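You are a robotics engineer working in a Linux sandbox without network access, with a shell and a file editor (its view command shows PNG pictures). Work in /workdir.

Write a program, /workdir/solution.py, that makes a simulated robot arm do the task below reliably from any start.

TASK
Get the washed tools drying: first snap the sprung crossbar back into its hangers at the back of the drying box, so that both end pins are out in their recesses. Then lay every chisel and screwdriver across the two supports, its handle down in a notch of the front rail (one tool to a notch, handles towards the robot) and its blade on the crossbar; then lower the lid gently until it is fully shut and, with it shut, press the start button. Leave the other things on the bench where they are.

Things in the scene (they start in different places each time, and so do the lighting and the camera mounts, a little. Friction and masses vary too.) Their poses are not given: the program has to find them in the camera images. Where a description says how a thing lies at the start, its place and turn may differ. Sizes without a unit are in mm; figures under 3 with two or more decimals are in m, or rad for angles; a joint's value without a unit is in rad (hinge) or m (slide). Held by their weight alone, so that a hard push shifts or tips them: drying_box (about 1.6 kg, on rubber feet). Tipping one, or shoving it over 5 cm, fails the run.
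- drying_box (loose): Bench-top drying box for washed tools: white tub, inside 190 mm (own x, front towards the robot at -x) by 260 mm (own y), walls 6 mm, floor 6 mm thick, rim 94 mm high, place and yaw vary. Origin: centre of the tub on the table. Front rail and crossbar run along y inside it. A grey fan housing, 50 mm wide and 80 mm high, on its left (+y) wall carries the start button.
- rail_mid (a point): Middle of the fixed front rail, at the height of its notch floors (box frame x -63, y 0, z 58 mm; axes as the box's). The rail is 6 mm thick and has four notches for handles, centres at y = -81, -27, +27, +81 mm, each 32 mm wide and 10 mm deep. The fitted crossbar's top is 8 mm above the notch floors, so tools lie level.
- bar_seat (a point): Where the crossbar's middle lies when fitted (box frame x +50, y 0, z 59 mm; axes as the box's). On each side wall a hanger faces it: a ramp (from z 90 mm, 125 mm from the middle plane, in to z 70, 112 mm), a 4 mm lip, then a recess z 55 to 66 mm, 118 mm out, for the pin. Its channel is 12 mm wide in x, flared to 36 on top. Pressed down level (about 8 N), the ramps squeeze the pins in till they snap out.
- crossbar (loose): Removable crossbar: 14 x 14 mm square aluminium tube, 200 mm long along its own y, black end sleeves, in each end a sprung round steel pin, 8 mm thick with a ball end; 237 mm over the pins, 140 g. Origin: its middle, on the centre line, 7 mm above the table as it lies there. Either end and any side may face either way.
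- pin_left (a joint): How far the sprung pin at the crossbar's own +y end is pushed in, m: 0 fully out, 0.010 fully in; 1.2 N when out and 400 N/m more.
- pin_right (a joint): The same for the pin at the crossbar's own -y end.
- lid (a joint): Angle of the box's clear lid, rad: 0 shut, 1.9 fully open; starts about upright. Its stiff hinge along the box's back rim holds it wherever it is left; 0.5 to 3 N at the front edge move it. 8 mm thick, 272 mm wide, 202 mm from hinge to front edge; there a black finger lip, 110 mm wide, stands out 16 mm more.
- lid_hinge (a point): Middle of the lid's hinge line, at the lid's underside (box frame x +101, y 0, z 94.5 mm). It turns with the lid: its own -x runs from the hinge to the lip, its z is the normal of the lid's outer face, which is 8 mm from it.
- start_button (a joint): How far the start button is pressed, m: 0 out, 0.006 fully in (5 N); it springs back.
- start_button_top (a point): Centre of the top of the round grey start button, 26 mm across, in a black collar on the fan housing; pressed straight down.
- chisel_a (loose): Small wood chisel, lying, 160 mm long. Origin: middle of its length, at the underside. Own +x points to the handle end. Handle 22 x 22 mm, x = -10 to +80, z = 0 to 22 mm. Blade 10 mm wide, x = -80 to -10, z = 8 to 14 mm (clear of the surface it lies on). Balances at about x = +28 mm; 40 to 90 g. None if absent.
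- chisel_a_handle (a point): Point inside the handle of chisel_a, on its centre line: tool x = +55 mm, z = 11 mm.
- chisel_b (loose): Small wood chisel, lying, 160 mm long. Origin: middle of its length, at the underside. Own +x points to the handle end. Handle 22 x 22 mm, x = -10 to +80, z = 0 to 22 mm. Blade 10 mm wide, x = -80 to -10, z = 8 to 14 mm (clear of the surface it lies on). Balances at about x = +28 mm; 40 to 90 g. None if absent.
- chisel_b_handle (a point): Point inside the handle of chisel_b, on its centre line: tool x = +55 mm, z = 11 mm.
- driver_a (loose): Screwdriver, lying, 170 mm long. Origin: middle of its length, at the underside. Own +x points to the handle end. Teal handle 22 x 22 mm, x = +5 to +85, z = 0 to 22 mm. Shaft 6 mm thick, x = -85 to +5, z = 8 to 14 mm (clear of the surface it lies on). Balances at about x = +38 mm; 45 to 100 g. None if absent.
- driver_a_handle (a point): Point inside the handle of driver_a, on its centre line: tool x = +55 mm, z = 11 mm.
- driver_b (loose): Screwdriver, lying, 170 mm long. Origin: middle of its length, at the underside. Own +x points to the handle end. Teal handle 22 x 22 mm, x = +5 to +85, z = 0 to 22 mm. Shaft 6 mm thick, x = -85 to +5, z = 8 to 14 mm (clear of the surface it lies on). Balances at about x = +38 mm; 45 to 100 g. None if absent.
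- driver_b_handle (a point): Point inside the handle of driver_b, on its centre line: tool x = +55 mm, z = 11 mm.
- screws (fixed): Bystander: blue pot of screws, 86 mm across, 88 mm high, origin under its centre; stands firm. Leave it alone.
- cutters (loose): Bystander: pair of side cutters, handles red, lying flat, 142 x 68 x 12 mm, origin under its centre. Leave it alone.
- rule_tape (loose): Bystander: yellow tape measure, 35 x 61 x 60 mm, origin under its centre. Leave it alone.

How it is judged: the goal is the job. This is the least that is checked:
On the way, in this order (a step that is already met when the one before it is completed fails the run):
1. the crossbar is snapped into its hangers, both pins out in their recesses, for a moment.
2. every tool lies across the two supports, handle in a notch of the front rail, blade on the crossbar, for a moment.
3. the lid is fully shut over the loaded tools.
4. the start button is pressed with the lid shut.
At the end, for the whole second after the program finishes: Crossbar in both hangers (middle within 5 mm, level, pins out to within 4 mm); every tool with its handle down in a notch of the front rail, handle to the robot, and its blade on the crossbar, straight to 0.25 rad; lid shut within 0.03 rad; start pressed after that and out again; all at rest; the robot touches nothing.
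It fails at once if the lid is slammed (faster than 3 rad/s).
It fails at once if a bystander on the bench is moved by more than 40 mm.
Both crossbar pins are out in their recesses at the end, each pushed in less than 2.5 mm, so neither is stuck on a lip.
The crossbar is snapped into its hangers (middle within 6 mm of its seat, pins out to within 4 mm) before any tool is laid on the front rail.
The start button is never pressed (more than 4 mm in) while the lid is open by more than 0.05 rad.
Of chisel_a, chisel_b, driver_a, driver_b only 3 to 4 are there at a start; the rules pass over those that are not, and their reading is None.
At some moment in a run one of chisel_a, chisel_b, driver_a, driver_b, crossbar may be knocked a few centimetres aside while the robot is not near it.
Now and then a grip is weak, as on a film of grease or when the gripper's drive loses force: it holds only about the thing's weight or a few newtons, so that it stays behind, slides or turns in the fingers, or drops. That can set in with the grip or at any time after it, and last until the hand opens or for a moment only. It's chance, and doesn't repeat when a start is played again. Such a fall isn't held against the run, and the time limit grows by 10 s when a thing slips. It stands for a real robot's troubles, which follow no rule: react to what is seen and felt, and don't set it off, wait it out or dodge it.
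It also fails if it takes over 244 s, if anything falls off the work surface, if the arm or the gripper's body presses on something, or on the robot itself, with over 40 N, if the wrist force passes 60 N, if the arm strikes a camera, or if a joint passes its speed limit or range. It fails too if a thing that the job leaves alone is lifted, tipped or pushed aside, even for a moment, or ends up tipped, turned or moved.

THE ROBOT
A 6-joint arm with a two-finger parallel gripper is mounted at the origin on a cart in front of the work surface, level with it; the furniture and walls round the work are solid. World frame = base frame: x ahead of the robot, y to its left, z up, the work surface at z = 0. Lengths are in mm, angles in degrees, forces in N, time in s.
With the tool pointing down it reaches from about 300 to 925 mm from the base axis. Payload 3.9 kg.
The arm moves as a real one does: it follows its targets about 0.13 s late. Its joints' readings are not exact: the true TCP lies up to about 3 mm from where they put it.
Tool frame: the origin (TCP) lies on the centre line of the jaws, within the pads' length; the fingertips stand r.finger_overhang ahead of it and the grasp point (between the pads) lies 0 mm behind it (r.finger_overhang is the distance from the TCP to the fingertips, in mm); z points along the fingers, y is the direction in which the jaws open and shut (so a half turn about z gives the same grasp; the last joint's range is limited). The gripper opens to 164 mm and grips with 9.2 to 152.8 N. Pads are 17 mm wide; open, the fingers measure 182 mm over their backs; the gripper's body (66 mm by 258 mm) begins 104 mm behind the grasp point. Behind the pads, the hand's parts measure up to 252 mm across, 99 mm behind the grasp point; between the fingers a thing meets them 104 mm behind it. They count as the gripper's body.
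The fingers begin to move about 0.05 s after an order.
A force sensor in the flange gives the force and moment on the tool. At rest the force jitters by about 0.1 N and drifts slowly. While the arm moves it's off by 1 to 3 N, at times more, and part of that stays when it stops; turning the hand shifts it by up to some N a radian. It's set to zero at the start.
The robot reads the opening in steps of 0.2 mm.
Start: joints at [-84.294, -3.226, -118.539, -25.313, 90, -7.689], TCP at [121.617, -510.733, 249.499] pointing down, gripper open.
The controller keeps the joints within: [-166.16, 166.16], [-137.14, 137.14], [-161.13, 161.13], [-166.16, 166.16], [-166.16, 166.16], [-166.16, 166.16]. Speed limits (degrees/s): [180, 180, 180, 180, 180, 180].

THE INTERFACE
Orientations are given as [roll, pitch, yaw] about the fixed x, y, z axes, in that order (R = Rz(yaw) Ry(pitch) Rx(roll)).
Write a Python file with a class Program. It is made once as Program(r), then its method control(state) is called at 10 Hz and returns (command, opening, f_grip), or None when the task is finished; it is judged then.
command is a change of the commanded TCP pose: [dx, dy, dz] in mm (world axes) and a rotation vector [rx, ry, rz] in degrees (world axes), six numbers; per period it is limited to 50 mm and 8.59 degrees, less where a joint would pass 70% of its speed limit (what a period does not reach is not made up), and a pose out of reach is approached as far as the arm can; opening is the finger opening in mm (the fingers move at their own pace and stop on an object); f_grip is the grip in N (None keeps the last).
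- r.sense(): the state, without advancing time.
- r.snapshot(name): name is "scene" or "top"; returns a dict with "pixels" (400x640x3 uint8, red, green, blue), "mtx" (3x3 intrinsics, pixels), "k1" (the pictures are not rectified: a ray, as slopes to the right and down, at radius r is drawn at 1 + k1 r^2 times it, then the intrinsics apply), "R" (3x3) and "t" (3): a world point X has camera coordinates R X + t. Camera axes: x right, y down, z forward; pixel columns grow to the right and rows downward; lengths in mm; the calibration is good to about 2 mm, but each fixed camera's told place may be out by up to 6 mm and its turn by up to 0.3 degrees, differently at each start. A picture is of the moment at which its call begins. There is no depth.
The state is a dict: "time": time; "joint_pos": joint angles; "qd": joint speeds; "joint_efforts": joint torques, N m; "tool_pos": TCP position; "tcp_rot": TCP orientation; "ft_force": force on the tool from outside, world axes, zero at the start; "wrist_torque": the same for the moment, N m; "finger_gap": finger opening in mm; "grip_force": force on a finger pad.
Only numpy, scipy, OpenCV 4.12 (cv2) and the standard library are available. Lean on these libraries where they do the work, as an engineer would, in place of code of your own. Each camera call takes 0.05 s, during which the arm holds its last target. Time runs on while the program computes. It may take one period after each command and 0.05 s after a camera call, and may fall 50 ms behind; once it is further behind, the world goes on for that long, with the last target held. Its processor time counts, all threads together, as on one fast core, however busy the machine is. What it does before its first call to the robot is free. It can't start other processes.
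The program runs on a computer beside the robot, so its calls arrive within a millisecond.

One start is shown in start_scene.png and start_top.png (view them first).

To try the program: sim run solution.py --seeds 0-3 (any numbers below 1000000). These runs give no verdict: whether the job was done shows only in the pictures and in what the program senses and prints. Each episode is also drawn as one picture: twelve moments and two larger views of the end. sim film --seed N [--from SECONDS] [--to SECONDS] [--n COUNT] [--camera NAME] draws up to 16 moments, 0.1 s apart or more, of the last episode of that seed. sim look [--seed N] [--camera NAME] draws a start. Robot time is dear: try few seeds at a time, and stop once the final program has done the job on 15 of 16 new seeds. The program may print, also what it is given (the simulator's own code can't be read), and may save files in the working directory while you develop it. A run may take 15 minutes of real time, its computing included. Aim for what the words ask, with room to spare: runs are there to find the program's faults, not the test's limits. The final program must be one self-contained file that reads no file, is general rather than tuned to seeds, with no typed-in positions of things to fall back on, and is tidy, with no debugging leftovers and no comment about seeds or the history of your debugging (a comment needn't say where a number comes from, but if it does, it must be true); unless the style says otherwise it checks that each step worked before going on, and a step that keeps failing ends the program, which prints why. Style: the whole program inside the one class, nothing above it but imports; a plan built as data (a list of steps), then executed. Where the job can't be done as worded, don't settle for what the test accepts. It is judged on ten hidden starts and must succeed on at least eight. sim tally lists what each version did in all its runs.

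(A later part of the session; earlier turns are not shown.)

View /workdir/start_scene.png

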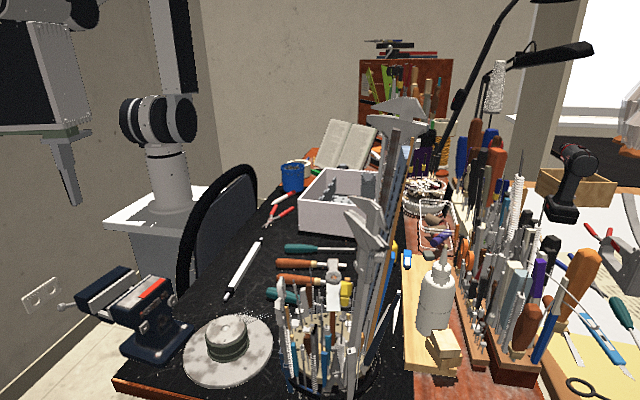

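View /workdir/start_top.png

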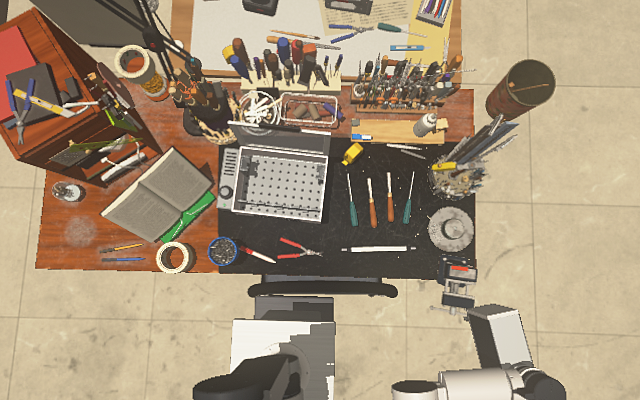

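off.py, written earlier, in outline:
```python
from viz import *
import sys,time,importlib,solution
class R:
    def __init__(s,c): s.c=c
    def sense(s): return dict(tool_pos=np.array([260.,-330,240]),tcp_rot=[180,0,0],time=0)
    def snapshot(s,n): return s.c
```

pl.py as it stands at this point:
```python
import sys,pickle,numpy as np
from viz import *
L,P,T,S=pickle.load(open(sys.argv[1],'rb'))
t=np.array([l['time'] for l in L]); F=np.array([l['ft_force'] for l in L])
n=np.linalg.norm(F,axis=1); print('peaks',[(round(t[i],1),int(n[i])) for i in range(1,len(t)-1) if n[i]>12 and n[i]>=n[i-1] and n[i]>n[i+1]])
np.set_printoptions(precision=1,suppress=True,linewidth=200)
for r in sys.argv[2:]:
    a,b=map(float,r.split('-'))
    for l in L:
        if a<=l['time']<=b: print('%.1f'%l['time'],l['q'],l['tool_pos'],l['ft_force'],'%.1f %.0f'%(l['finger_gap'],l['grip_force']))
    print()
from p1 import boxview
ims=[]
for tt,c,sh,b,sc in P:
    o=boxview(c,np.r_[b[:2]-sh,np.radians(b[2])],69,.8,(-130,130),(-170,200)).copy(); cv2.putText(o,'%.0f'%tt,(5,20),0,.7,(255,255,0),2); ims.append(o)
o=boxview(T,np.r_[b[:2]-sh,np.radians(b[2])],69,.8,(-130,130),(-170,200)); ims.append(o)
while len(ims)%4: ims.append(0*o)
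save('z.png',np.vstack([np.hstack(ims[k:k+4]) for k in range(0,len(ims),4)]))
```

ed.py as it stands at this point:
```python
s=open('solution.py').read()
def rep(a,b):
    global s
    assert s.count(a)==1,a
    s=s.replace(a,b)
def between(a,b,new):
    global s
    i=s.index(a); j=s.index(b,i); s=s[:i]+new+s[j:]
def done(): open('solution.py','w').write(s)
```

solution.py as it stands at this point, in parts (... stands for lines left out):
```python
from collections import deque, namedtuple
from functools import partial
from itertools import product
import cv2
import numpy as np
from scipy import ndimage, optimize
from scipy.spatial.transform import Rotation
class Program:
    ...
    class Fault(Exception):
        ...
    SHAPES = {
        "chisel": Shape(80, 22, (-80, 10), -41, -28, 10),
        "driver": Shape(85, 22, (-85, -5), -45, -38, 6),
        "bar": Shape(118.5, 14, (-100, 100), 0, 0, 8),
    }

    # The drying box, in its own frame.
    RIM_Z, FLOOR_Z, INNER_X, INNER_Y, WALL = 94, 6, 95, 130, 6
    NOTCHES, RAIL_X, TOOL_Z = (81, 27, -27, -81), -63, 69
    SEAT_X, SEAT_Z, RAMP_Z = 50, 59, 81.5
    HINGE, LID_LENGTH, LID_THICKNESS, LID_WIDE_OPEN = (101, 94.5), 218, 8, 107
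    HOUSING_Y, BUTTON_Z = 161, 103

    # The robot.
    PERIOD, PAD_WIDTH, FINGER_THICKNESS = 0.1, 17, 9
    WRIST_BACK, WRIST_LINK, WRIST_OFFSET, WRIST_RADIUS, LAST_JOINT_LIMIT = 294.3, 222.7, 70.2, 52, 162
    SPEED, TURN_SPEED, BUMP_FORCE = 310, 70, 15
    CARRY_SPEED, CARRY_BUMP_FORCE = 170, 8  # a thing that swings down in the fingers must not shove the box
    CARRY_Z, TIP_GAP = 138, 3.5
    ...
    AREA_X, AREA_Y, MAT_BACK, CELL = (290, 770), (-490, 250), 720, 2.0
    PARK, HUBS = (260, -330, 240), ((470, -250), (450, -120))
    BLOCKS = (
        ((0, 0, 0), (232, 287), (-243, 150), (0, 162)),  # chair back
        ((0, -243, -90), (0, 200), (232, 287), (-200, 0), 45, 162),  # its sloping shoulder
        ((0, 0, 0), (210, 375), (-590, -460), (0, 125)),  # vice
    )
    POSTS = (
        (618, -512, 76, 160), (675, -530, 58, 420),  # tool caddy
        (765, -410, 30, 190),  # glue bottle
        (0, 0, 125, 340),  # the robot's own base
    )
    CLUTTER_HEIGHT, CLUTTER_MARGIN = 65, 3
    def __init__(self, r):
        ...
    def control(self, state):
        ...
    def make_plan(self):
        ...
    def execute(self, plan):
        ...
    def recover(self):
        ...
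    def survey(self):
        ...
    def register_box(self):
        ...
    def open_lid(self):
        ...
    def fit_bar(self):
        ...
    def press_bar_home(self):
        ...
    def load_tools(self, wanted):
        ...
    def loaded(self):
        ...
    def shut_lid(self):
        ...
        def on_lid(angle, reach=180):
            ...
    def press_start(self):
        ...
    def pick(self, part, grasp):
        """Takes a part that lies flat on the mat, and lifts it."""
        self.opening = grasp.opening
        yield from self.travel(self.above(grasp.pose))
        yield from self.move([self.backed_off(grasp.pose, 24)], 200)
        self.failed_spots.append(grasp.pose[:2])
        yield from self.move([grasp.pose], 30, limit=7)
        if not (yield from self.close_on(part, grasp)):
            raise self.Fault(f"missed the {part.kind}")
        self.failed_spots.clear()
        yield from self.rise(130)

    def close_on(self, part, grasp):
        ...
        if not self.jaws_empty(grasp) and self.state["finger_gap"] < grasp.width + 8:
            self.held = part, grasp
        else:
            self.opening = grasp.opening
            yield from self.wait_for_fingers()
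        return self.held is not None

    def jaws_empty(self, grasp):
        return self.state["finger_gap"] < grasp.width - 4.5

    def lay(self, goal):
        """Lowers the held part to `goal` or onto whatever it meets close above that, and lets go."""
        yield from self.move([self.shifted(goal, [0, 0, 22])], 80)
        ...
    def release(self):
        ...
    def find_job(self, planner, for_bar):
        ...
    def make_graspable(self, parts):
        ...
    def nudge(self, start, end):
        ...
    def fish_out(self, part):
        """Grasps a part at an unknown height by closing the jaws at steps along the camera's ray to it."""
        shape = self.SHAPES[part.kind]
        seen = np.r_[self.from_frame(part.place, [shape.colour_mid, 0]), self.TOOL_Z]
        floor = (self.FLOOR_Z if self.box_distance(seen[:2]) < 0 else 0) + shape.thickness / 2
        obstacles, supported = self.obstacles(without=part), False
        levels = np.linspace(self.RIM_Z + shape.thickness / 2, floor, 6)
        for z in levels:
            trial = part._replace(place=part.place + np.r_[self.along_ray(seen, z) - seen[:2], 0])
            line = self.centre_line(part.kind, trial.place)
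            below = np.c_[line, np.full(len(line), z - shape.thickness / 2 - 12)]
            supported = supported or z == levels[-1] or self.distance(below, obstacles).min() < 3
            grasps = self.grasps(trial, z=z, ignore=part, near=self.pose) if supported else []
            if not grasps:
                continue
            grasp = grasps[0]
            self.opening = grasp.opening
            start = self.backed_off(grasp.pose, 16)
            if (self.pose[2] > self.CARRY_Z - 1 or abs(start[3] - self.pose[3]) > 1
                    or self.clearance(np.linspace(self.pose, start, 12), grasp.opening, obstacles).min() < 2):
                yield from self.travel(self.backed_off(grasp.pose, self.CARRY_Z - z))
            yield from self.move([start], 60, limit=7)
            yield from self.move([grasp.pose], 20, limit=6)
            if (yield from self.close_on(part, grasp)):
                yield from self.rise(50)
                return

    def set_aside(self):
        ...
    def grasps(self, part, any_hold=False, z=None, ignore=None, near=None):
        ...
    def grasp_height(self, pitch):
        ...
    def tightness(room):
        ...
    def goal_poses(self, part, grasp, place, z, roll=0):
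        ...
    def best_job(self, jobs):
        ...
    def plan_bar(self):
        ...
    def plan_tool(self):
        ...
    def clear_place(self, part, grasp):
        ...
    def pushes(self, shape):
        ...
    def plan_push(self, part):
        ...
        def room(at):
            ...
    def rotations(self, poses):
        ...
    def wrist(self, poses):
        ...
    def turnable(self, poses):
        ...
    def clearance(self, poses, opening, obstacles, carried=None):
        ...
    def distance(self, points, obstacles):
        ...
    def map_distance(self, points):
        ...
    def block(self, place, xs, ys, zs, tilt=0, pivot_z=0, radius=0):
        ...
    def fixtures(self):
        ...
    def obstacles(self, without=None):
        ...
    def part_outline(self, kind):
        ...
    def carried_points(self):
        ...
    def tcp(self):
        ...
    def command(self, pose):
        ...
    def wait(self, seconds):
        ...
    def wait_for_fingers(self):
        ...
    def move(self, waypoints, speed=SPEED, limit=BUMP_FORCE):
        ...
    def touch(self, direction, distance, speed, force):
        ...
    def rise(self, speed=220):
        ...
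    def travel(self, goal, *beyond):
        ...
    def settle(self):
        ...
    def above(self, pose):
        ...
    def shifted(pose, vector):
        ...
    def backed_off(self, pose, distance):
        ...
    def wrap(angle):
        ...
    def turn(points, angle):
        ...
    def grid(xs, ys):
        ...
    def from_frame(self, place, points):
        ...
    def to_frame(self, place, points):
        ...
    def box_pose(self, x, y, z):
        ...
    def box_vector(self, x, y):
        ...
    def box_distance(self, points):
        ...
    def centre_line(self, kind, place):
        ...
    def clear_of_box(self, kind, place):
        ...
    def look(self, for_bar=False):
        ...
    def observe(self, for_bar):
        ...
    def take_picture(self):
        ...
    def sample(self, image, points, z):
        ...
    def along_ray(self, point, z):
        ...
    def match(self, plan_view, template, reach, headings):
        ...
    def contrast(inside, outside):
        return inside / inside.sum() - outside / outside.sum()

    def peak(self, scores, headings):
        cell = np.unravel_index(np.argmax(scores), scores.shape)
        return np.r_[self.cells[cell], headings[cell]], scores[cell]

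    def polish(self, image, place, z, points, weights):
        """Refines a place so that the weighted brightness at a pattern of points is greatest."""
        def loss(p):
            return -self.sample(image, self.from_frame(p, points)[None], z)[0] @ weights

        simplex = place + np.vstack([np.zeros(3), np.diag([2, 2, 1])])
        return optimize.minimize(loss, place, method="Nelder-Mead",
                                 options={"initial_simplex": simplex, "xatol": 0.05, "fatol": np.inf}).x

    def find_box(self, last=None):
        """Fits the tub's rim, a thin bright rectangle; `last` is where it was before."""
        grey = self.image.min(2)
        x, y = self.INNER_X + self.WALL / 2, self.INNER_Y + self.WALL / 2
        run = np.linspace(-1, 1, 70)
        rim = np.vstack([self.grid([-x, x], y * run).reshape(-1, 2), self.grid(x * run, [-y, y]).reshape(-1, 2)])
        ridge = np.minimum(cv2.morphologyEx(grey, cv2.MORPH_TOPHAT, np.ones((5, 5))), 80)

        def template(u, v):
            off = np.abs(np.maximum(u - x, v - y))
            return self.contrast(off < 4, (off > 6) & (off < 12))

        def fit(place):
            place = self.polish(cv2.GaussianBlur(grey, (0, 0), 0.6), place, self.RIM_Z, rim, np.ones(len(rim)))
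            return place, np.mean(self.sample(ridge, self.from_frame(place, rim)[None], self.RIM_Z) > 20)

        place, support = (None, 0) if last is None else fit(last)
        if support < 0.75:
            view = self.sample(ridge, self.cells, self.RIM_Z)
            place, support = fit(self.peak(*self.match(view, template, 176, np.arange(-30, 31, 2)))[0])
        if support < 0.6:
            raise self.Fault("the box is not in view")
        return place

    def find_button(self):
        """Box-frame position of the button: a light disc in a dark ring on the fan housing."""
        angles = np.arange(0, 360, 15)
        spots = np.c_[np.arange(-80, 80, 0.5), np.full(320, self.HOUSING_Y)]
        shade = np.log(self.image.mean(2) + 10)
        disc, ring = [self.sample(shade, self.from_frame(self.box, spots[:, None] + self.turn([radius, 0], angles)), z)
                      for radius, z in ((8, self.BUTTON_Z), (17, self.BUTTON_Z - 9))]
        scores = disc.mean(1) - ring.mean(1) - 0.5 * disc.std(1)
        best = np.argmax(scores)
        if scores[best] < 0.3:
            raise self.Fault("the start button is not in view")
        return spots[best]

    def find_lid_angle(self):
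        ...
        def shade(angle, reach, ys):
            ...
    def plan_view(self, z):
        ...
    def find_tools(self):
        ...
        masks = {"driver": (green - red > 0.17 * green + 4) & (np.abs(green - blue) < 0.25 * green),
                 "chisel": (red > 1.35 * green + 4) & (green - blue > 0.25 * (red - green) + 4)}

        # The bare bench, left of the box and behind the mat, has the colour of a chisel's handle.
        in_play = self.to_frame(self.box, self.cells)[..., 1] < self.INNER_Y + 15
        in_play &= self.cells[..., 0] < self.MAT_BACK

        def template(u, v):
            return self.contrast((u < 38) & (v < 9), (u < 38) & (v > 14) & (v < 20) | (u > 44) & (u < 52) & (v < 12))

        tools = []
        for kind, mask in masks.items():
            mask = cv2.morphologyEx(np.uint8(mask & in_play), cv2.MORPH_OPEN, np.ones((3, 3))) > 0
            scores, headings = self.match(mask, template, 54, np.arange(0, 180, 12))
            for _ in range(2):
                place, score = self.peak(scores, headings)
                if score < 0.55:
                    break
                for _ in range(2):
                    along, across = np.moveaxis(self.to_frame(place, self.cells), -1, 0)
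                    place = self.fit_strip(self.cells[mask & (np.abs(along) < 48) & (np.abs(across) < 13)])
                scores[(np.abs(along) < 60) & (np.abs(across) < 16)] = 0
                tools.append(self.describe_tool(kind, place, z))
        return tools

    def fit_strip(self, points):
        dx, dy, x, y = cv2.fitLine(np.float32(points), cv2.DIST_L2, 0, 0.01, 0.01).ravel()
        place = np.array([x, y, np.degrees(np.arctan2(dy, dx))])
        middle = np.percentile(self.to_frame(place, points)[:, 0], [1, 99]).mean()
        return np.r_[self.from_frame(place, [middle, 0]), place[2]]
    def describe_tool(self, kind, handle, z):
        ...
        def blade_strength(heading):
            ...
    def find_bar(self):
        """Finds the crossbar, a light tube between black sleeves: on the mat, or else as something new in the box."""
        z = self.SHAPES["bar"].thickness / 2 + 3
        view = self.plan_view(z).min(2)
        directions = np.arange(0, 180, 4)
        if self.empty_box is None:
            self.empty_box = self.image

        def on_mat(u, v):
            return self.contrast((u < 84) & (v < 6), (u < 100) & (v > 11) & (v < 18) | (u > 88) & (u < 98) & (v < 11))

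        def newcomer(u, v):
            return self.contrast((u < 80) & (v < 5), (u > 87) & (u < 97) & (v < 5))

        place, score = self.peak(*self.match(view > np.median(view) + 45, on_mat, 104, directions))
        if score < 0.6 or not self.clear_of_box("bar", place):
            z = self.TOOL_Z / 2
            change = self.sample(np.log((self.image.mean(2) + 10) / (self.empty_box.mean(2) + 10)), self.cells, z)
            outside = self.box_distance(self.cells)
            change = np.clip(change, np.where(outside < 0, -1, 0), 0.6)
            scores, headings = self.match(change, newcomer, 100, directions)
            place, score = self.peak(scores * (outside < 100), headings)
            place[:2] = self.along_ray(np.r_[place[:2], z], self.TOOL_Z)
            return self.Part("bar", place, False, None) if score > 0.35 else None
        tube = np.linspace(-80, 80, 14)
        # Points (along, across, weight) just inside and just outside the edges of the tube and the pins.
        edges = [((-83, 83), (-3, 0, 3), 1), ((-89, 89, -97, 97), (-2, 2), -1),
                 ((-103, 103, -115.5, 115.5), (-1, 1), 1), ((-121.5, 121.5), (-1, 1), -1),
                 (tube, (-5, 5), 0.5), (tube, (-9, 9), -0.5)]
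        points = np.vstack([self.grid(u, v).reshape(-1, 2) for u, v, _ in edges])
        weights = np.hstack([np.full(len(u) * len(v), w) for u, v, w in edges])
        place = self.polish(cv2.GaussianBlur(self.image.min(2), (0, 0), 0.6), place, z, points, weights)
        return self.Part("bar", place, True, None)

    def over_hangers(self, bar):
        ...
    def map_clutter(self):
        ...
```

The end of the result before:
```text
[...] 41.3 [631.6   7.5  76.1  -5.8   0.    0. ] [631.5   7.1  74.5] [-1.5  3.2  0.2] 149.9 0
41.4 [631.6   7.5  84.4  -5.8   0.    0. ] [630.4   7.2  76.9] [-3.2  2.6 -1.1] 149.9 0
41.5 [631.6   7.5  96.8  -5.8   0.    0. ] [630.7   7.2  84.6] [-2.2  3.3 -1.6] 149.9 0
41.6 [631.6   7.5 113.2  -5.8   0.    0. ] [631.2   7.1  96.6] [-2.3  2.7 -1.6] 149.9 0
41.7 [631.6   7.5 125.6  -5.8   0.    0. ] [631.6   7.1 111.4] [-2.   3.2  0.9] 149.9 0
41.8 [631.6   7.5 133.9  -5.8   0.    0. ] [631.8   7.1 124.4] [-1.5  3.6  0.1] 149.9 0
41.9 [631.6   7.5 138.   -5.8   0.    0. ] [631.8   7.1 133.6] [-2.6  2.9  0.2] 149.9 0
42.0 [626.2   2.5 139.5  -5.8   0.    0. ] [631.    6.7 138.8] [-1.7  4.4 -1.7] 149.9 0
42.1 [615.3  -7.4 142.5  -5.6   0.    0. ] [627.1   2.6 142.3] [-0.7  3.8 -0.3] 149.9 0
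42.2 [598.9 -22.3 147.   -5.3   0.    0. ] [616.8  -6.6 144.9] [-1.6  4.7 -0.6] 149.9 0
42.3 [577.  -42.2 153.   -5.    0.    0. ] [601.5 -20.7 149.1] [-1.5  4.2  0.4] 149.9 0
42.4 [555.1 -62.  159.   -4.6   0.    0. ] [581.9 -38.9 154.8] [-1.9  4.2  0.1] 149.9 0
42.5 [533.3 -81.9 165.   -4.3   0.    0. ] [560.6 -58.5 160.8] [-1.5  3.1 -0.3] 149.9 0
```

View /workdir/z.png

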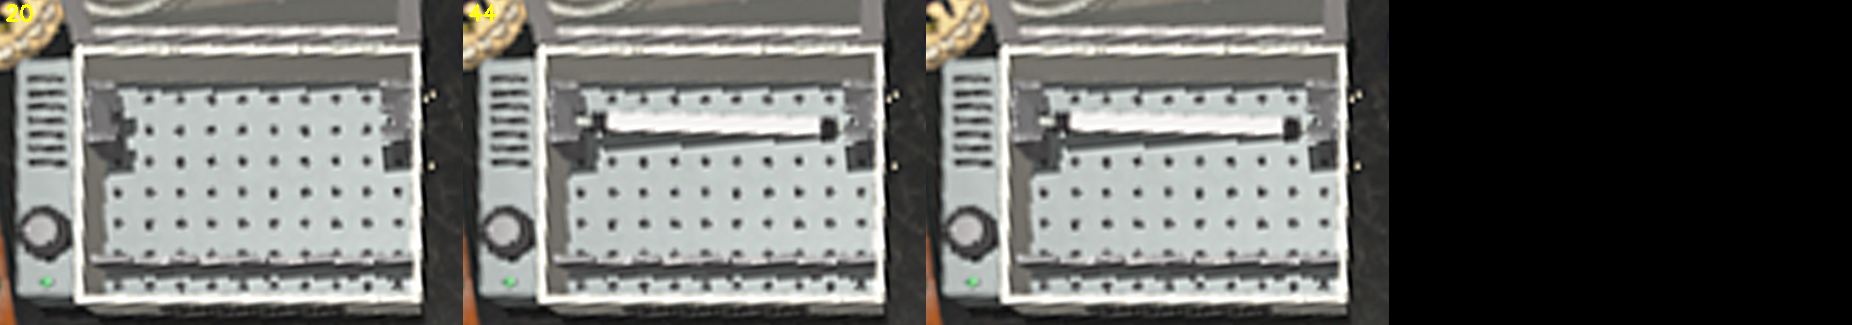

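```bash
cd /workdir; python3 - <<'E'
from off import *
import glob
rows=[]
for f in sorted(glob.glob('logs/*.pkl')):
    L,P,_,_=pickle.load(open(f,'rb')); t,c,sh,b,sc=P[0]
    p=solution.Program(R(c)); p.camera_shift=sh; p.box=b.copy(); p.observe(True)
    v=p.sample(p.image,p.from_frame(p.bar.place,p.grid(np.arange(-135,135,.25),np.arange(-12,12,.25))),10).clip(0,255).astype('u1').transpose(1,0,2).copy()
    for u in (-118.5,-86,86,118.5): v[:20,int((u+135)*4)]=(255,0,0)
    cv2.putText(v,f[5:13],(500,20),0,.6,(255,0,0),1); rows.append(v)
    # bar lay: forces
    q=np.array([l['q'] for l in L]); F=np.array([l['ft_force'] for l in L]); g=np.array([l['grip_force'] for l in L])
    i=[i for i in range(1,len(L)-1) if g[i]>20 and g[i+1]<5 and abs(q[i,4])>10 and q[i,2]<110]
    print(f,sh,p.bar.place,[(q[k,3:].round(),(F[k]-F[k-14]).round(1)) for k in i])
save('z.png',np.vstack(rows))
E
python3 pl.py logs/27329535.pkl 28.6-30.2 23-25 5.5-7.3 9.3-10.5| cut -c1-110
```

```text
logs/24665367.pkl [ 5.2 -6.4] [ 348.7 -287.6   71.3] [(array([-84.,  25.,  24.]), array([-0.1,  0.8,  1.6]))]
logs/24930899.pkl [3.4 8.1] [ 383.3 -275.5   82.2] [(array([-90.,  25.,  24.]), array([ 0.1, -0.1,  0.9]))]
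logs/24937976.pkl [2.4 1.6] [ 401.  -266.3   85.7] [(array([-88.,  25.,  24.]), array([-0.4, -0.8,  0.6]))]
logs/24945736.pkl [-4.3 -5.3] [ 367.5 -235.2   63.3] [(array([ 84., -25.,  24.]), array([-0.3, -1.1,  0.7]))]
logs/24963444.pkl [0.6 3.1] [ 389.  -264.2   84.9] [(array([ 84., -25., -24.]), array([-0.2,  1.4,  2. ]))]
logs/25321370.pkl [7.6 2.3] [ 461.8 -327.7  175.2] [(array([-92.,  25.,   0.]), array([ 0. , -1.6, -0.1]))]
logs/25573174.pkl [ 6.5 -7.6] [ 353.3 -303.4   74.3] []
logs/25678870.pkl [ 7.6 -3.4] [ 416.  -249.2   51. ] [(array([-87.,  25.,   0.]), array([-0.2, -0.3,  0.3]))]
logs/26437495.pkl [ 6.5 -7.6] [ 353.3 -303.4   74.3] [(array([-45., -12.,   0.]), array([-0.6,  0. , -1. ])), (array([-90.,  25.,   0.]), array([-0.2, -0.1, -0.3]))]
logs/26525161.pkl [ 7.6 -3.4] [ 416.  -249.1   51. ] [(array([-87.,  25.,   0.]), array([-0.5,  0.1,  0.1]))]
logs/26663085.pkl [-4.3 -5.3] [ 367.5 -235.2   63.3] [(array([ 84., -25.,  12.]), array([-0.2,  0.1,  1.2]))]
logs/27329535.pkl [-4.1 -5.3] [ 414.5 -367.    12.2] [(array([ 84., -25.,   0.]), array([0.3, 1.1, 3.6]))]
peaks [(np.float64(13.0), 14)]
28.7 [628.5   7.8 134.5  84.2 -25.    0. ] [628.6   7.3 140.1] [-6.8  1.2 -2.1] 13.5 50
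28.8 [628.5   7.8 127.6  84.2 -25.    0. ] [629.2   7.2 137.6] [-7.2  1.  -2.5] 13.5 50
28.9 [628.5   7.8 120.7  84.2 -25.    0. ] [629.5   7.2 132. ] [-6.5  1.  -1.8] 13.5 50
29.0 [628.5   7.8 113.8  84.2 -25.    0. ] [629.1   7.3 124.9] [-6.4  0.7 -3. ] 13.5 50
29.1 [628.5   7.8 110.3  84.2 -25.    0. ] [628.8   7.3 118.1] [-6.5  0.8 -2.9] 13.5 50
29.2 [628.5   7.8 110.3  84.2 -25.    0. ] [628.6   7.3 114. ] [-6.5  0.9 -3.2] 13.5 50
29.3 [628.5   7.8 110.3  84.2 -25.    0. ] [628.6   7.3 113. ] [-6.3  1.1 -2.7] 13.5 50
29.4 [628.5   7.8 110.3  84.2 -25.    0. ] [628.6   7.3 112.9] [-6.6  1.  -2.6] 13.5 50
29.5 [628.5   7.8 108.6  84.2 -25.    0. ] [628.7   7.4 112.7] [-6.5  0.4 -1.8] 13.5 50
29.6 [628.5   7.8 106.9  84.2 -25.    0. ] [628.7   7.4 111.5] [-6.7  1.3 -2.4] 13.5 50
29.7 [628.5   7.8 105.2  84.2 -25.    0. ] [628.6   7.4 109.8] [-6.9  0.8 -2.2] 13.5 50
29.8 [628.5   7.8 103.5  84.2 -25.    0. ] [628.5   7.5 108. ] [-6.8  0.6 -2.2] 13.5 50
29.9 [628.5   7.8 101.8  84.2 -25.    0. ] [628.5   7.4 106.3] [-6.9  1.2 -2.5] 13.5 50
30.0 [628.5   7.8 100.1  84.2 -25.    0. ] [628.6   7.4 104.6] [-7.2  1.1 -2.1] 13.5 50
30.1 [628.5   7.8  98.5  84.2 -25.    0. ] [628.6   7.4 102.9] [-6.3  1.3 -1.8] 13.5 50
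30.2 [628.5   7.8  96.8  84.2 -25.    0. ] [628.6   7.5 101.4] [-6.6  1.3 -1.1] 13.5 50

23.1 [ 414.5 -367.    34.5   12.2    0.     0. ] [ 414.7 -367.7   40.3] [-3.1  3.6  0.3] 36.0 0
23.2 [ 414.5 -367.    31.8   12.2    0.     0. ] [ 414.8 -367.7   37.8] [-3.4  3.3  0.1] 36.0 0
23.3 [ 414.5 -367.    29.2   12.2    0.     0. ] [ 414.7 -367.6   35.2] [-3.7  2.9  0.9] 36.0 0
23.4 [ 414.5 -367.    26.5   12.2    0.     0. ] [ 414.6 -367.5   32.3] [-3.   3.6  0.5] 36.0 0
23.5 [ 414.5 -367.    23.8   12.2    0.     0. ] [ 414.5 -367.5   29.6] [-3.2  3.1  0.2] 36.0 0
23.6 [ 414.5 -367.    21.2   12.2    0.     0. ] [ 414.6 -367.5   26.9] [-2.8  3.5  1. ] 36.0 0
23.7 [ 414.5 -367.    18.5   12.2    0.     0. ] [ 414.5 -367.5   24.2] [-2.4  3.4  0.8] 36.0 0
23.8 [ 414.5 -367.    15.8   12.2    0.     0. ] [ 414.5 -367.4   21.5] [-3.1  3.2 -0. ] 36.0 0
23.9 [ 414.5 -367.    14.5   12.2    0.     0. ] [ 414.5 -367.4   19. ] [-2.8  3.7  0.3] 36.0 0
24.0 [ 414.5 -367.    14.5   12.2    0.     0. ] [ 414.4 -367.4   17.5] [-3.3  3.7  0.6] 32.8 0
24.1 [ 414.5 -367.    14.5   12.2    0.     0. ] [ 414.5 -367.4   17.1] [-3.2  4.4  0.5] 20.0 0
24.2 [ 414.5 -367.    14.5   12.2    0.     0. ] [ 414.6 -367.4   17.1] [-3.5  4.   1.3] 13.5 50
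24.3 [ 414.5 -367.    14.5   12.2    0.     0. ] [ 414.6 -367.4   17. ] [-3.4  3.8  1.5] 13.5 50
24.4 [ 414.5 -367.    20.7   12.2    0.     0. ] [ 414.4 -367.2   17.4] [-3.1  3.7 -2. ] 13.5 50
24.5 [ 414.5 -367.    33.    12.2    0.     0. ] [ 413.5 -366.2   21.6] [-3.3  4.3 -2.3] 13.5 50
24.6 [ 414.5 -367.    45.4   12.2    0.     0. ] [ 413.6 -366.4   32. ] [-3.6  3.3 -1.6] 13.5 50
24.7 [ 414.5 -367.    57.7   12.2    0.     0. ] [ 413.9 -366.6   44.1] [-3.3  3.3 -1.4] 13.5 50
24.8 [ 414.5 -367.    70.1   12.2    0.     0. ] [ 413.9 -366.7   56.4] [-3.1  3.7 -1.6] 13.5 50
24.9 [ 414.5 -367.    82.4   12.2    0.     0. ] [ 413.9 -366.7   68.7] [-3.4  3.8 -2.7] 13.5 50
25.0 [ 414.5 -367.    94.8   12.2    0.     0. ] [ 413.9 -366.7   81. ] [-3.1  3.  -1.2] 13.5 50

5.6 [504.2 -94.5  93.   -5.8   0.    0. ] [504.4 -93.7  93.6] [-1.8  3.5  0.5] 0.4 0
5.7 [504.1 -95.5  93.   -5.8   0.    0. ] [504.3 -94.7  93.6] [-2.1  3.1  0. ] 0.4 0
5.8 [504.  -96.5  93.   -5.8   0.    0. ] [504.2 -95.7  93.6] [-2.3  3.2  0.1] 0.4 0
5.9 [503.9 -97.5  93.   -5.8   0.    0. ] [504.1 -96.7  93.6] [-1.8  3.6  0.3] 0.4 0
6.0 [503.8 -98.4  93.   -5.8   0.    0. ] [504.  -97.6  93.6] [-1.9  3.4  0.1] 0.4 0
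6.1 [503.7 -99.4  93.   -5.8   0.    0. ] [503.9 -98.6  93.6] [-2.   3.3  0.4] 0.4 0
6.2 [ 503.6 -100.4   93.    -5.8    0.     0. ] [503.8 -99.6  93.6] [-2.   3.2  0.1] 0.4 0
6.3 [ 503.5 -101.4   93.    -5.8    0.     0. ] [ 503.7 -100.6   93.6] [-2.4  3.5  0.4] 0.4 0
6.4 [ 503.4 -102.4   93.    -5.8    0.     0. ] [ 503.7 -101.1   93.6] [-2.9  7.3  1.8] 0.4 2
6.5 [503.8 -98.1  93.   -5.8   0.    0. ] [ 503.7 -101.1   93.5] [-3.8  6.7  2.3] 0.4 2
6.6 [503.8 -98.1  93.   -5.8   0.    0. ] [ 503.7 -100.4   93.5] [-1.9  3.8  0.1] 0.4 0
6.7 [503.8 -98.1  93.   -5.8   0.    0. ] [503.9 -99.6  93.6] [-1.6  3.3  0.1] 0.4 0
6.8 [504.3 -93.2  93.   -5.8   0.    0. ] [504.1 -98.5  93.5] [-1.8  2.   0.2] 0.4 0
6.9 [505.3 -83.4  93.   -5.8   0.    0. ] [504.7 -94.1  93.5] [-2.3  1.   0.6] 0.4 0
7.0 [505.8 -78.6  93.   -5.8   0.    0. ] [505.3 -86.6  93.5] [-1.8  3.   0.4] 0.4 0
7.1 [506.3 -73.6  93.   -5.8   0.    0. ] [505.8 -80.4  93.5] [-2.2  2.6 -0.5] 0.4 0
7.2 [507.3 -63.6  93.   -5.8   0.    0. ] [506.4 -74.4  93.5] [-2.3  1.7  0.8] 0.4 0
7.3 [507.8 -58.7  93.   -5.8   0.    0. ] [507.2 -66.6  93.6] [-2.1  3.3  0.2] 0.4 0

9.4 [489.9 -56.8  93.   -5.8   0.    0. ] [491.2 -57.3  93.6] [-1.7  2.9 -0. ] 0.4 0
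9.5 [488.9 -56.7  93.   -5.8   0.    0. ] [490.2 -57.3  93.6] [-1.5  2.9 -0.8] 0.4 0
9.6 [487.9 -56.6  93.   -5.8   0.    0. ] [489.2 -57.2  93.6] [-1.5  2.9 -0.6] 0.4 0
9.7 [486.9 -56.5  93.   -5.8   0.    0. ] [488.2 -57.   93.6] [-1.7  3.3 -0.1] 0.4 0
9.8 [485.9 -56.4  93.   -5.8   0.    0. ] [487.3 -56.9  93.7] [ 2.2  3.1 -3.4] 0.4 2
9.9 [490.3 -56.9  93.   -5.8   0.    0. ] [487.  -56.8  93.7] [ 0.   3.3 -1.4] 0.4 1
10.0 [490.3 -56.9  93.   -5.8   0.    0. ] [488.7 -57.3  93.7] [-1.7  2.9 -0. ] 0.4 0
10.1 [490.3 -56.9  93.   -5.8   0.    0. ] [489.8 -57.6  93.7] [-1.8  3.6 -0.3] 0.4 0
10.2 [494.7 -57.3  93.   -5.8   0.    0. ] [490.7 -57.6  93.7] [-2.8  3.4 -0. ] 0.4 0
10.3 [503.5 -58.2  93.   -5.8   0.    0. ] [494.6 -57.9  93.6] [-3.7  3.3 -0.4] 0.4 0
10.4 [507.8 -58.7  93.   -5.8   0.    0. ] [501.4 -58.5  93.7] [-2.   3.2  0.2] 0.4 0
10.5 [507.8 -58.7  98.5  -5.8   0.    0. ] [506.  -58.9  94.3] [-2.   2.6  0.3] 0.4 0
```

View /workdir/z.png

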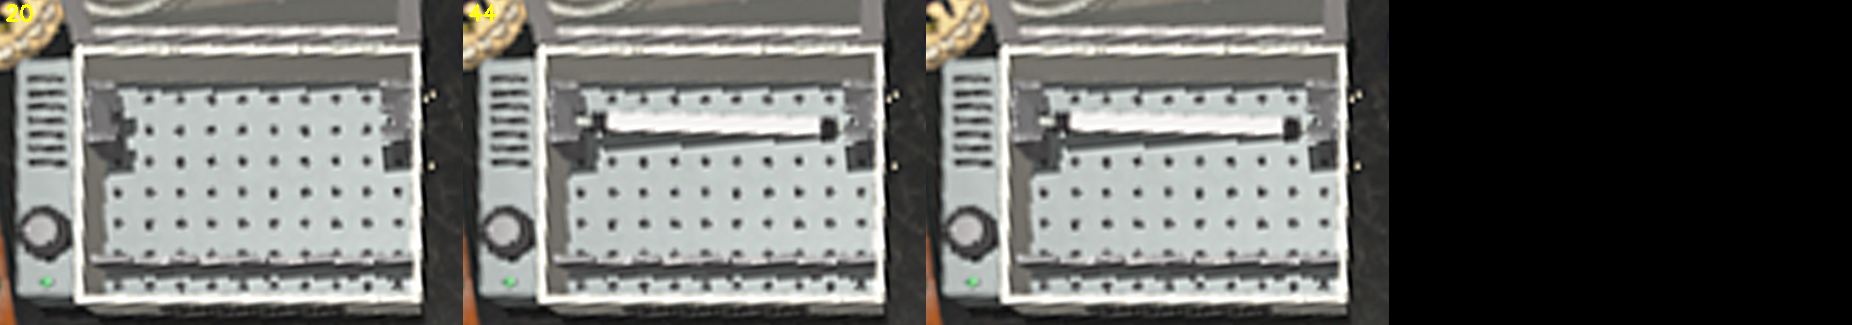

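```bash
cd /workdir; python3 - <<'E'
from off import *
import glob
rows=[]
for f in sorted(glob.glob('logs/*.pkl')):
    L,P,_,_=pickle.load(open(f,'rb')); t,c,sh,b,sc=P[0]
    p=solution.Program(R(c)); p.camera_shift=sh; p.box=b.copy(); p.observe(True)
    v=p.sample(p.image,p.from_frame(p.bar.place,p.grid(np.arange(-135,135,.25),np.arange(-12,12,.25))),10).clip(0,255).astype('u1').transpose(1,0,2).copy()
    for u in (-118.5,-86,86,118.5): v[:30,int((u+135)*4)]=(255,0,0)
    cv2.putText(v,f[5:13],(500,20),0,.6,(255,0,0),1); rows.append(v)
save('strips.png',np.vstack(rows))
E
```

View /workdir/strips.png

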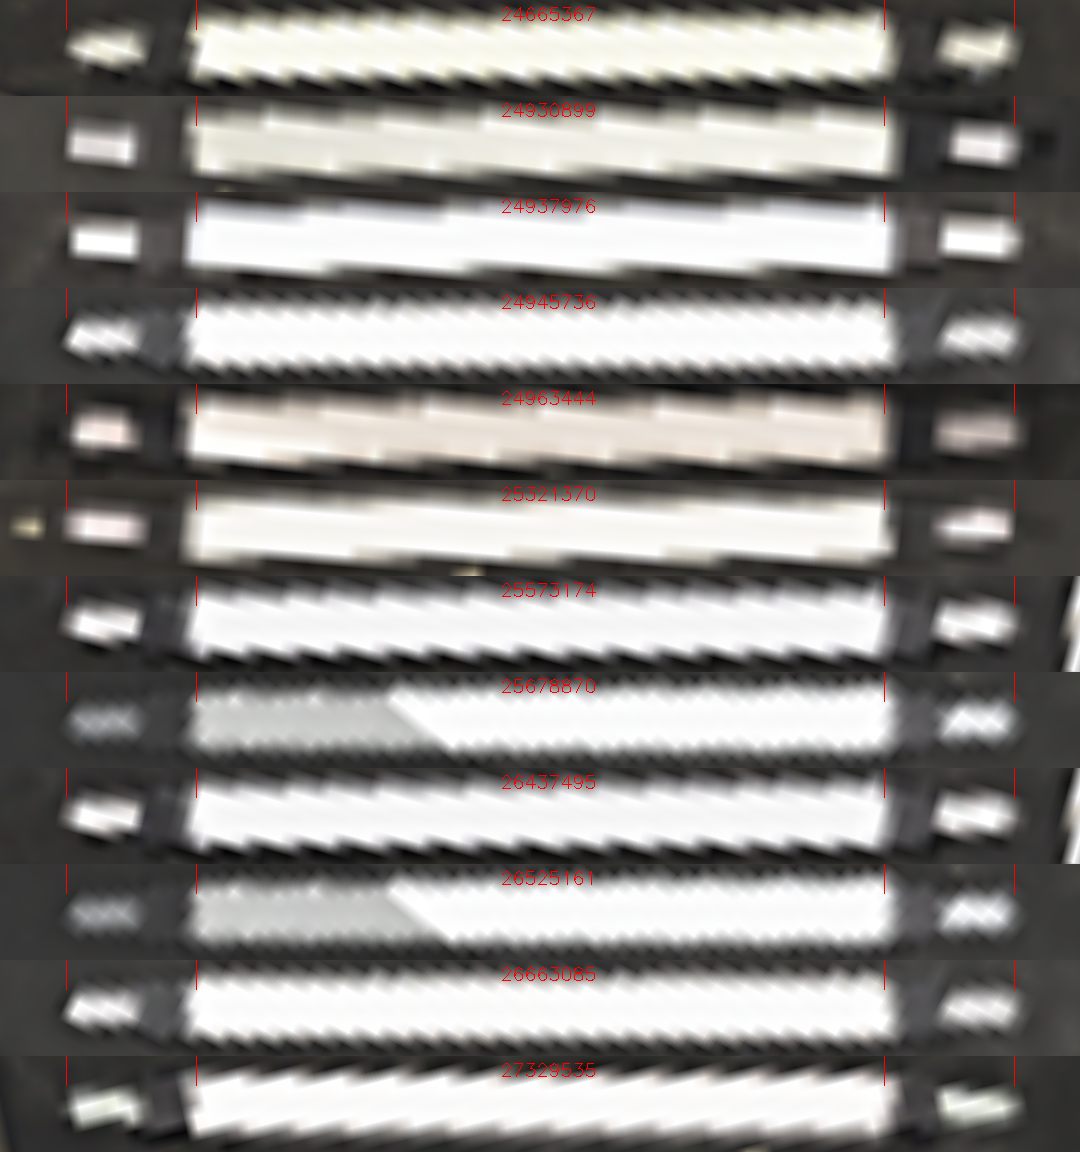

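```bash
cd /workdir; cat > bx.py <<'E'
from off import *
import glob
cams=[(n,load(n)['top']) for n in [*range(12),*range(100,160)] if n not in(150,130)]
for f in sorted(glob.glob('logs/*.pkl')):
    P=pickle.load(open(f,'rb'))[1]; cams+=[(f[5:13],P[0][1]),(f[5:13]+'e',P[-1][1])]
for n in glob.glob('extra/*.pkl'): cams.append((n,pickle.load(open(n,'rb'))))
res=[]
for n,c in cams:
    p=solution.Program(R(c)); p.take_picture(); b=p.find_box()
    g=cv2.morphologyEx(p.image.min(2),cv2.MORPH_BLACKHAT,np.ones((5,5)))
    G=np.array([(x*26,y*26+13) for x in(-1,0,1,2,3) for y in range(-4,4)],float); O=p.grid(np.arange(-13,13,.5),np.arange(-6,6,.5)).reshape(-1,2)
    e=O[p.sample(g,p.from_frame(b,G[None]+O[:,None]),6).mean(1).argmax()]
    ridge=cv2.morphologyEx(p.image.min(2),cv2.MORPH_TOPHAT,np.ones((5,5))); r=np.linspace(-1,1,70)
    sup=[np.mean(p.sample(ridge,p.from_frame(b,q)[None],94)>20) for q in (np.c_[0*r-98,130*r],np.c_[0*r+98,130*r],np.c_[95*r,0*r-133],np.c_[95*r,0*r+133])]
    res.append(min(sup))
    if np.abs(e).max()>1.5 or min(sup)<.6: print(n,e,np.round(sup,2).tolist())
print(len(res),np.sort(res)[:12].round(2).tolist())
E
python3 bx.py
```

```text
101 [-4.5  1.5] [0.7, 1.0, 1.0, 0.91]
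102 [-4.5 -2. ] [1.0, 0.16, 0.9, 1.0]
103 [-4.  -1.5] [1.0, 1.0, 1.0, 1.0]
104 [-4. -3.] [1.0, 0.81, 1.0, 0.87]
107 [-3.5 -1. ] [1.0, 1.0, 0.97, 1.0]
108 [-1.5 -3. ] [1.0, 1.0, 1.0, 1.0]
109 [-3.5 -0.5] [1.0, 1.0, 1.0, 1.0]
110 [-4.5 -2. ] [1.0, 1.0, 1.0, 1.0]
112 [-2.5 -1. ] [1.0, 1.0, 1.0, 1.0]
114 [-7.5 -1.5] [1.0, 1.0, 0.77, 1.0]
115 [-4.5 -1.5] [1.0, 1.0, 0.93, 1.0]
116 [-5.  0.] [1.0, 1.0, 1.0, 1.0]
119 [ 1. -2.] [1.0, 1.0, 1.0, 1.0]
121 [-3.   0.5] [1.0, 1.0, 0.93, 1.0]
123 [-2.  -0.5] [1.0, 1.0, 1.0, 1.0]
124 [-4.5 -1.5] [1.0, 1.0, 0.86, 1.0]
131 [-3. -1.] [1.0, 1.0, 0.99, 1.0]
138 [-9.5 -2.5] [1.0, 1.0, 0.47, 1.0]
139 [-1.5  2. ] [1.0, 1.0, 1.0, 1.0]
140 [-5.  -1.5] [1.0, 1.0, 0.97, 1.0]
141 [-2.5 -2.5] [1.0, 0.86, 1.0, 1.0]
142 [-7.5 -2. ] [1.0, 1.0, 0.73, 1.0]
143 [-6.  0.] [1.0, 1.0, 1.0, 1.0]
144 [3.  0.5] [1.0, 1.0, 1.0, 1.0]
145 [-2.   0.5] [0.99, 1.0, 1.0, 1.0]
146 [-4.5  1.5] [1.0, 0.3, 1.0, 0.87]
147 [-2.5  0.5] [1.0, 1.0, 1.0, 1.0]
148 [-2.  -0.5] [1.0, 1.0, 1.0, 1.0]
149 [-4. -2.] [1.0, 1.0, 0.94, 1.0]
151 [-5.  -1.5] [0.83, 0.59, 1.0, 1.0]
154 [-0.5  3. ] [0.99, 0.74, 1.0, 1.0]
158 [ 0. -3.] [1.0, 1.0, 1.0, 1.0]
159 [-2.  -2.5] [1.0, 1.0, 1.0, 1.0]
94 [0.16, 0.3, 0.47, 0.59, 0.7, 0.73, 0.74, 0.77, 0.81, 0.86, 0.86, 0.93]
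```

```bash
cd /workdir; mkdir -p extra; python3 - <<'E'
from off import *
t,c,sh,b,sc=pickle.load(open('logs/27329535.pkl','rb'))[1][0]
p=solution.Program(R(c)); p.take_picture(); print('in run',b[:2]-sh,'fresh fit',p.find_box())
c=dict(c,pixels=cv2.imread('pics/look_64.png')[...,::-1].copy()); pickle.dump(c,open('extra/1015.pkl','wb'))
p=solution.Program(R(c)); p.take_picture(); print('start picture',p.find_box())
E
python3 - <<'E'
from ed import *
between("        def template(u, v):\n            off =","    def find_button",'''        def template(u, v):
            on_rim = np.abs(np.maximum(u - x, v - y)) < 4
            return on_rim / on_rim.sum()

        def fit(start):
            place = self.polish(cv2.GaussianBlur(ridge, (0, 0), 0.6), start, self.RIM_Z, rim, np.ones(len(rim)))
            return place, self.sample(ridge, self.from_frame(place, rim)[None], self.RIM_Z).mean()

        if last is None:
            view = self.sample(ridge, self.cells, self.RIM_Z)
            last = self.peak(*self.match(view, template, 176, np.arange(-30, 31, 1.5)))[0]
        # The hinge and the foot of the front wall draw lines beside the rim, so neighbouring fits compete.
        place, support = max((fit(last + self.box_vector(dx, 0)) for dx in (0, -12, 12)), key=lambda f: f[1])
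        if support < 25:
            raise self.Fault("the box is not in view")
        return place

''')
rep("np.ones((5, 5))), 80)","np.ones((5, 5))), 80)")
rep('''        self.failed_spots.clear()
        yield from self.rise(130)
''','''        self.failed_spots.clear()
        yield from self.lift(130)
''')
rep("                yield from self.rise(50)\n","                yield from self.lift(50)\n")
rep('''    def jaws_empty(self''','''    def lift(self, speed):
        """Eases off first: closing can wedge a part against its support, and that load's end is not a bump."""
        for _ in range(2):
            yield from self.command(self.shifted(self.pose, [0, 0, 2]))
        yield from self.wait(0.2)
        yield from self.rise(speed)

    def jaws_empty(self''')
done()
E
cat > bx2.py <<'E'
from off import *
import glob
cams=[(n,load(n)['top']) for n in [*range(12),*range(100,160)] if n!=150]
for f in sorted(glob.glob('logs/*.pkl')):
    P=pickle.load(open(f,'rb'))[1]; cams+=[(f[5:13],P[0][1]),(f[5:13]+'e',P[-1][1])]
for n in glob.glob('extra/*.pkl'): cams.append((n,pickle.load(open(n,'rb'))))
E=[];M=[]
for n,c in cams:
    p=solution.Program(R(c)); p.take_picture(); fits=[]; pol=p.polish
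    ridge=np.minimum(cv2.morphologyEx(p.image.min(2),cv2.MORPH_TOPHAT,np.ones((5,5))),80)
    def f(im,pl,z,pts,w):
        r=pol(im,pl,z,pts,w); fits.append((r,p.sample(ridge,p.from_frame(r,pts)[None],94).mean())); return r
    p.polish=f; b=p.find_box(); best=max(v for r,v in fits); other=max([v for r,v in fits if np.abs(r-b).max()>4],default=0)
    g=cv2.morphologyEx(p.image.min(2),cv2.MORPH_BLACKHAT,np.ones((5,5)))
    G=np.array([(x*26,y*26+13) for x in(-1,0,1,2,3) for y in range(-4,4)],float); O=p.grid(np.arange(-13,13,.5),np.arange(-6,6,.5)).reshape(-1,2)
    e=O[p.sample(g,p.from_frame(b,G[None]+O[:,None]),6).mean(1).argmax()]
    exact=not(isinstance(n,int) and n>=100)
    if exact: E.append(np.abs(e).max())
    if best-other<10 or best<45 or np.abs(e).max()>(1 if exact else 6) or 'extra' in str(n): print(n,e,round(best),round(other))
print(len(E),max(E))
E
python3 bx2.py
```

```text
in run [586.   17.8] fresh fit [572.9  19.   -5.7]
start picture [585.5  17.9  -5.7]
Traceback (most recent call last):
  File "/workdir/bx2.py", line 13, in <module>
    p.polish=f; b=p.find_box(); best=max(v for r,v in fits); other=max([v for r,v in fits if np.abs(r-b).max()>4],default=0)
                  ~~~~~~~~~~^^
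  File "/workdir/solution.py", line 895, in find_box
    place, support = max((fit(last + self.box_vector(dx, 0)) for dx in (0, -12, 12)), key=lambda f: f[1])
                     ~~~^^^^^^^^^^^^^^^^^^^^^^^^^^^^^^^^^^^^^^^^^^^^^^^^^^^^^^^^^^^^^^^^^^^^^^^^^^^^^^^^^
  File "/workdir/solution.py", line 895, in <genexpr>
    place, support = max((fit(last + self.box_vector(dx, 0)) for dx in (0, -12, 12)), key=lambda f: f[1])
                                     ~~~~~~~~~~~~~~~^^^^^^^
  File "/workdir/solution.py", line 800, in box_vector
    return np.r_[self.turn([x, y], self.box[2]), 0]
                                   ~~~~~~~~^^^
TypeError: 'NoneType' object is not subscriptable
```

```bash
cd /workdir; python3 - <<'E'
from ed import *
rep("        place, support = max((fit(last + self.box_vector(dx, 0)) for dx in (0, -12, 12)), key=lambda f: f[1])\n",
"        starts = [np.r_[self.from_frame(last, [dx, 0]), last[2]] for dx in (0, -12, 12)]\n        place, support = max(map(fit, starts), key=lambda result: result[1])\n")
done()
E
python3 bx2.py
```

```text
0 [1.5 0. ] 70 55
7 [1.5 0.5] 74 53
101 [ 3.  -1.5] 37 35
102 [-13.  -2.] 57 56
104 [-4. -4.] 57 56
105 [ 3.5 -0.5] 48 46
108 [-1.  -2.5] 68 60
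114 [-7.5 -0.5] 58 46
121 [-3.5  0.5] 72 63
124 [-4.5 -1.5] 68 59
130 [-7.5  0. ] 62 49
138 [-9.5 -2. ] 62 52
142 [-7.5 -2. ] 65 0
143 [-6.5  0. ] 74 50
146 [-4.5  0.5] 53 46
149 [-11.   2.] 41 37
24665367 [1.5 0. ] 79 62
25678870 [0.5 0. ] 77 71
25678870e [0.5 0. ] 77 70
26525161 [0.5 0. ] 77 71
26525161e [0. 0.] 77 68
extra/1015.pkl [-13.    0.5] 60 59
37 13.0
```

```bash
cd /workdir; python3 - <<'E'
from ed import *
between("    def polish(","    def find_button",'''    def polish(self, place, *patterns):
        """Refines a place for the greatest response to patterns (image, height, points, weights). Returns both."""
        def loss(p):
            return -sum(self.sample(image, self.from_frame(p, points)[None], z)[0] @ weights
                        for image, z, points, weights in patterns)

        simplex = place + np.vstack([np.zeros(3), np.diag([2, 2, 1])])
        best = optimize.minimize(loss, place, method="Nelder-Mead",
                                 options={"initial_simplex": simplex, "xatol": 0.05, "fatol": np.inf})
        return best.x, -best.fun

    def find_box(self, last=None):
        """Fits the tub's thin light rim and the dark holes in its floor; `last` is where it was before."""
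        x, y = self.INNER_X + self.WALL / 2, self.INNER_Y + self.WALL / 2
        run = np.linspace(-1, 1, 70)
        rim = np.vstack([self.grid([-x, x], y * run).reshape(-1, 2), self.grid(x * run, [-y, y]).reshape(-1, 2)])
        holes = self.HOLE_PITCH * self.grid(np.arange(-1, 4), np.arange(-3.5, 4)).reshape(-1, 2)
        grey, window = self.image.min(2), np.ones((5, 5))
        ridge = np.minimum(cv2.morphologyEx(grey, cv2.MORPH_TOPHAT, window) / 80, 1)
        pits = cv2.morphologyEx(np.log(grey + 10), cv2.MORPH_BLACKHAT, window)
        patterns = [(cv2.GaussianBlur(image, (0, 0), 0.7), z, points, np.full(len(points), weight / len(points)))
                    for image, z, points, weight in ((ridge, self.RIM_Z, rim, 1), (pits, self.FLOOR_Z, holes, 2))]

        def template(u, v):
            on_rim = np.abs(np.maximum(u - x, v - y)) < 4
            return on_rim / on_rim.sum()

        if last is None:
            view = self.sample(ridge, self.cells, self.RIM_Z)
            last = self.peak(*self.match(view, template, 176, np.arange(-30, 31, 1.5)))[0]
        # The hinge and the rail draw light lines beside the rim, so fits to either side compete.
        starts = [np.r_[self.from_frame(last, [k * self.HOLE_PITCH / 2, 0]), last[2]] for k in range(-2, 3)]
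        place, support = max((self.polish(start, *patterns) for start in starts), key=lambda fit: fit[1])
        if support < 0.5:
            raise self.Fault("the box is not in view")
        return place

''')
rep("        place = self.polish(cv2.GaussianBlur(self.image.min(2), (0, 0), 0.6), place, z, points, weights)","        place, _ = self.polish(place, (cv2.GaussianBlur(self.image.min(2), (0, 0), 0.6), z, points, weights))")
rep("RIM_Z, FLOOR_Z, INNER_X, INNER_Y, WALL = 94, 6, 95, 130, 6","RIM_Z, FLOOR_Z, INNER_X, INNER_Y, WALL, HOLE_PITCH = 94, 6, 95, 130, 6, 26")
done()
E
cat > bx2.py <<'E'
from off import *
import glob
cams=[(n,load(n)['top']) for n in [*range(12),*range(100,160)] if n!=150]
for f in sorted(glob.glob('logs/*.pkl')):
    P=pickle.load(open(f,'rb'))[1]; cams+=[(f[5:13],P[0][1]),(f[5:13]+'e',P[-1][1])]
for n in glob.glob('extra/*.pkl'): cams.append((n,pickle.load(open(n,'rb'))))
out=[]
for n,c in cams:
    p=solution.Program(R(c)); p.take_picture(); fits=[]; pol=p.polish
    def f(*a): r=pol(*a); fits.append(r); return r
    p.polish=f; t=time.process_time(); b=p.find_box(); t=time.process_time()-t; best=max(v for r,v in fits); other=max([v for r,v in fits if np.abs(r-b).max()>6],default=0)
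    p.box=b; bt=p.find_button()[0]
    exact=not(isinstance(n,int) and n>=100)
    if exact: out.append((best,best-other,bt))
    if best-other<.15 or best<.8 or abs(bt+45)>(1.5 if exact else 7) or 'extra' in str(n): print(n,b,round(best,2),round(other,2),bt)
np.set_printoptions(precision=2); print(np.min(out,0),np.max(out,0),t)
E
python3 bx2.py
```

```text
101 [788.6  14.6  -3. ] 0.99 0.92 14.0
Traceback (most recent call last):
  File "/workdir/bx2.py", line 12, in <module>
    p.box=b; bt=p.find_button()[0]
                ~~~~~~~~~~~~~^^
  File "/workdir/solution.py", line 913, in find_button
    raise self.Fault("the start button is not in view")
solution.Program.Fault: the start button is not in view
```

```bash
cd /workdir; python3 - <<'E'
from ed import *
rep('''            on_rim = np.abs(np.maximum(u - x, v - y)) < 4
            return on_rim / on_rim.sum()
''','''            off = np.abs(np.maximum(u - x, v - y))
            return self.contrast(off < 4, (off > 6) & (off < 24))
''')
done()
E
python3 bx2.py; OMP_NUM_THREADS=1 python3 off.py > off.txt; grep -E "RELOC 0|None|BAR-|NOBAR|Err| n[0125]" off.txt | cut -c1-140; wc -l off.txt
```

```text
102 [575.7  33.1  -3. ] 1.22 1.11 -40.0
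16 off.txt
Traceback (most recent call last):
  File "/workdir/bx2.py", line 12, in <module>
    p.box=b; bt=p.find_button()[0]
                ~~~~~~~~~~~~~^^
  File "/workdir/solution.py", line 913, in find_button
    raise self.Fault("the start button is not in view")
solution.Program.Fault: the start button is not in view
Traceback (most recent call last):
  File "/workdir/off.py", line 21, in <module>
    p.take_picture(); p.box=p.find_box(); bt=p.find_button(); t1=time.process_time(); p.observe(True); t2=time.process_time()
                                             ~~~~~~~~~~~~~^^
  File "/workdir/solution.py", line 913, in find_button
    raise self.Fault("the start button is not in view")
solution.Program.Fault: the start button is not in view
```

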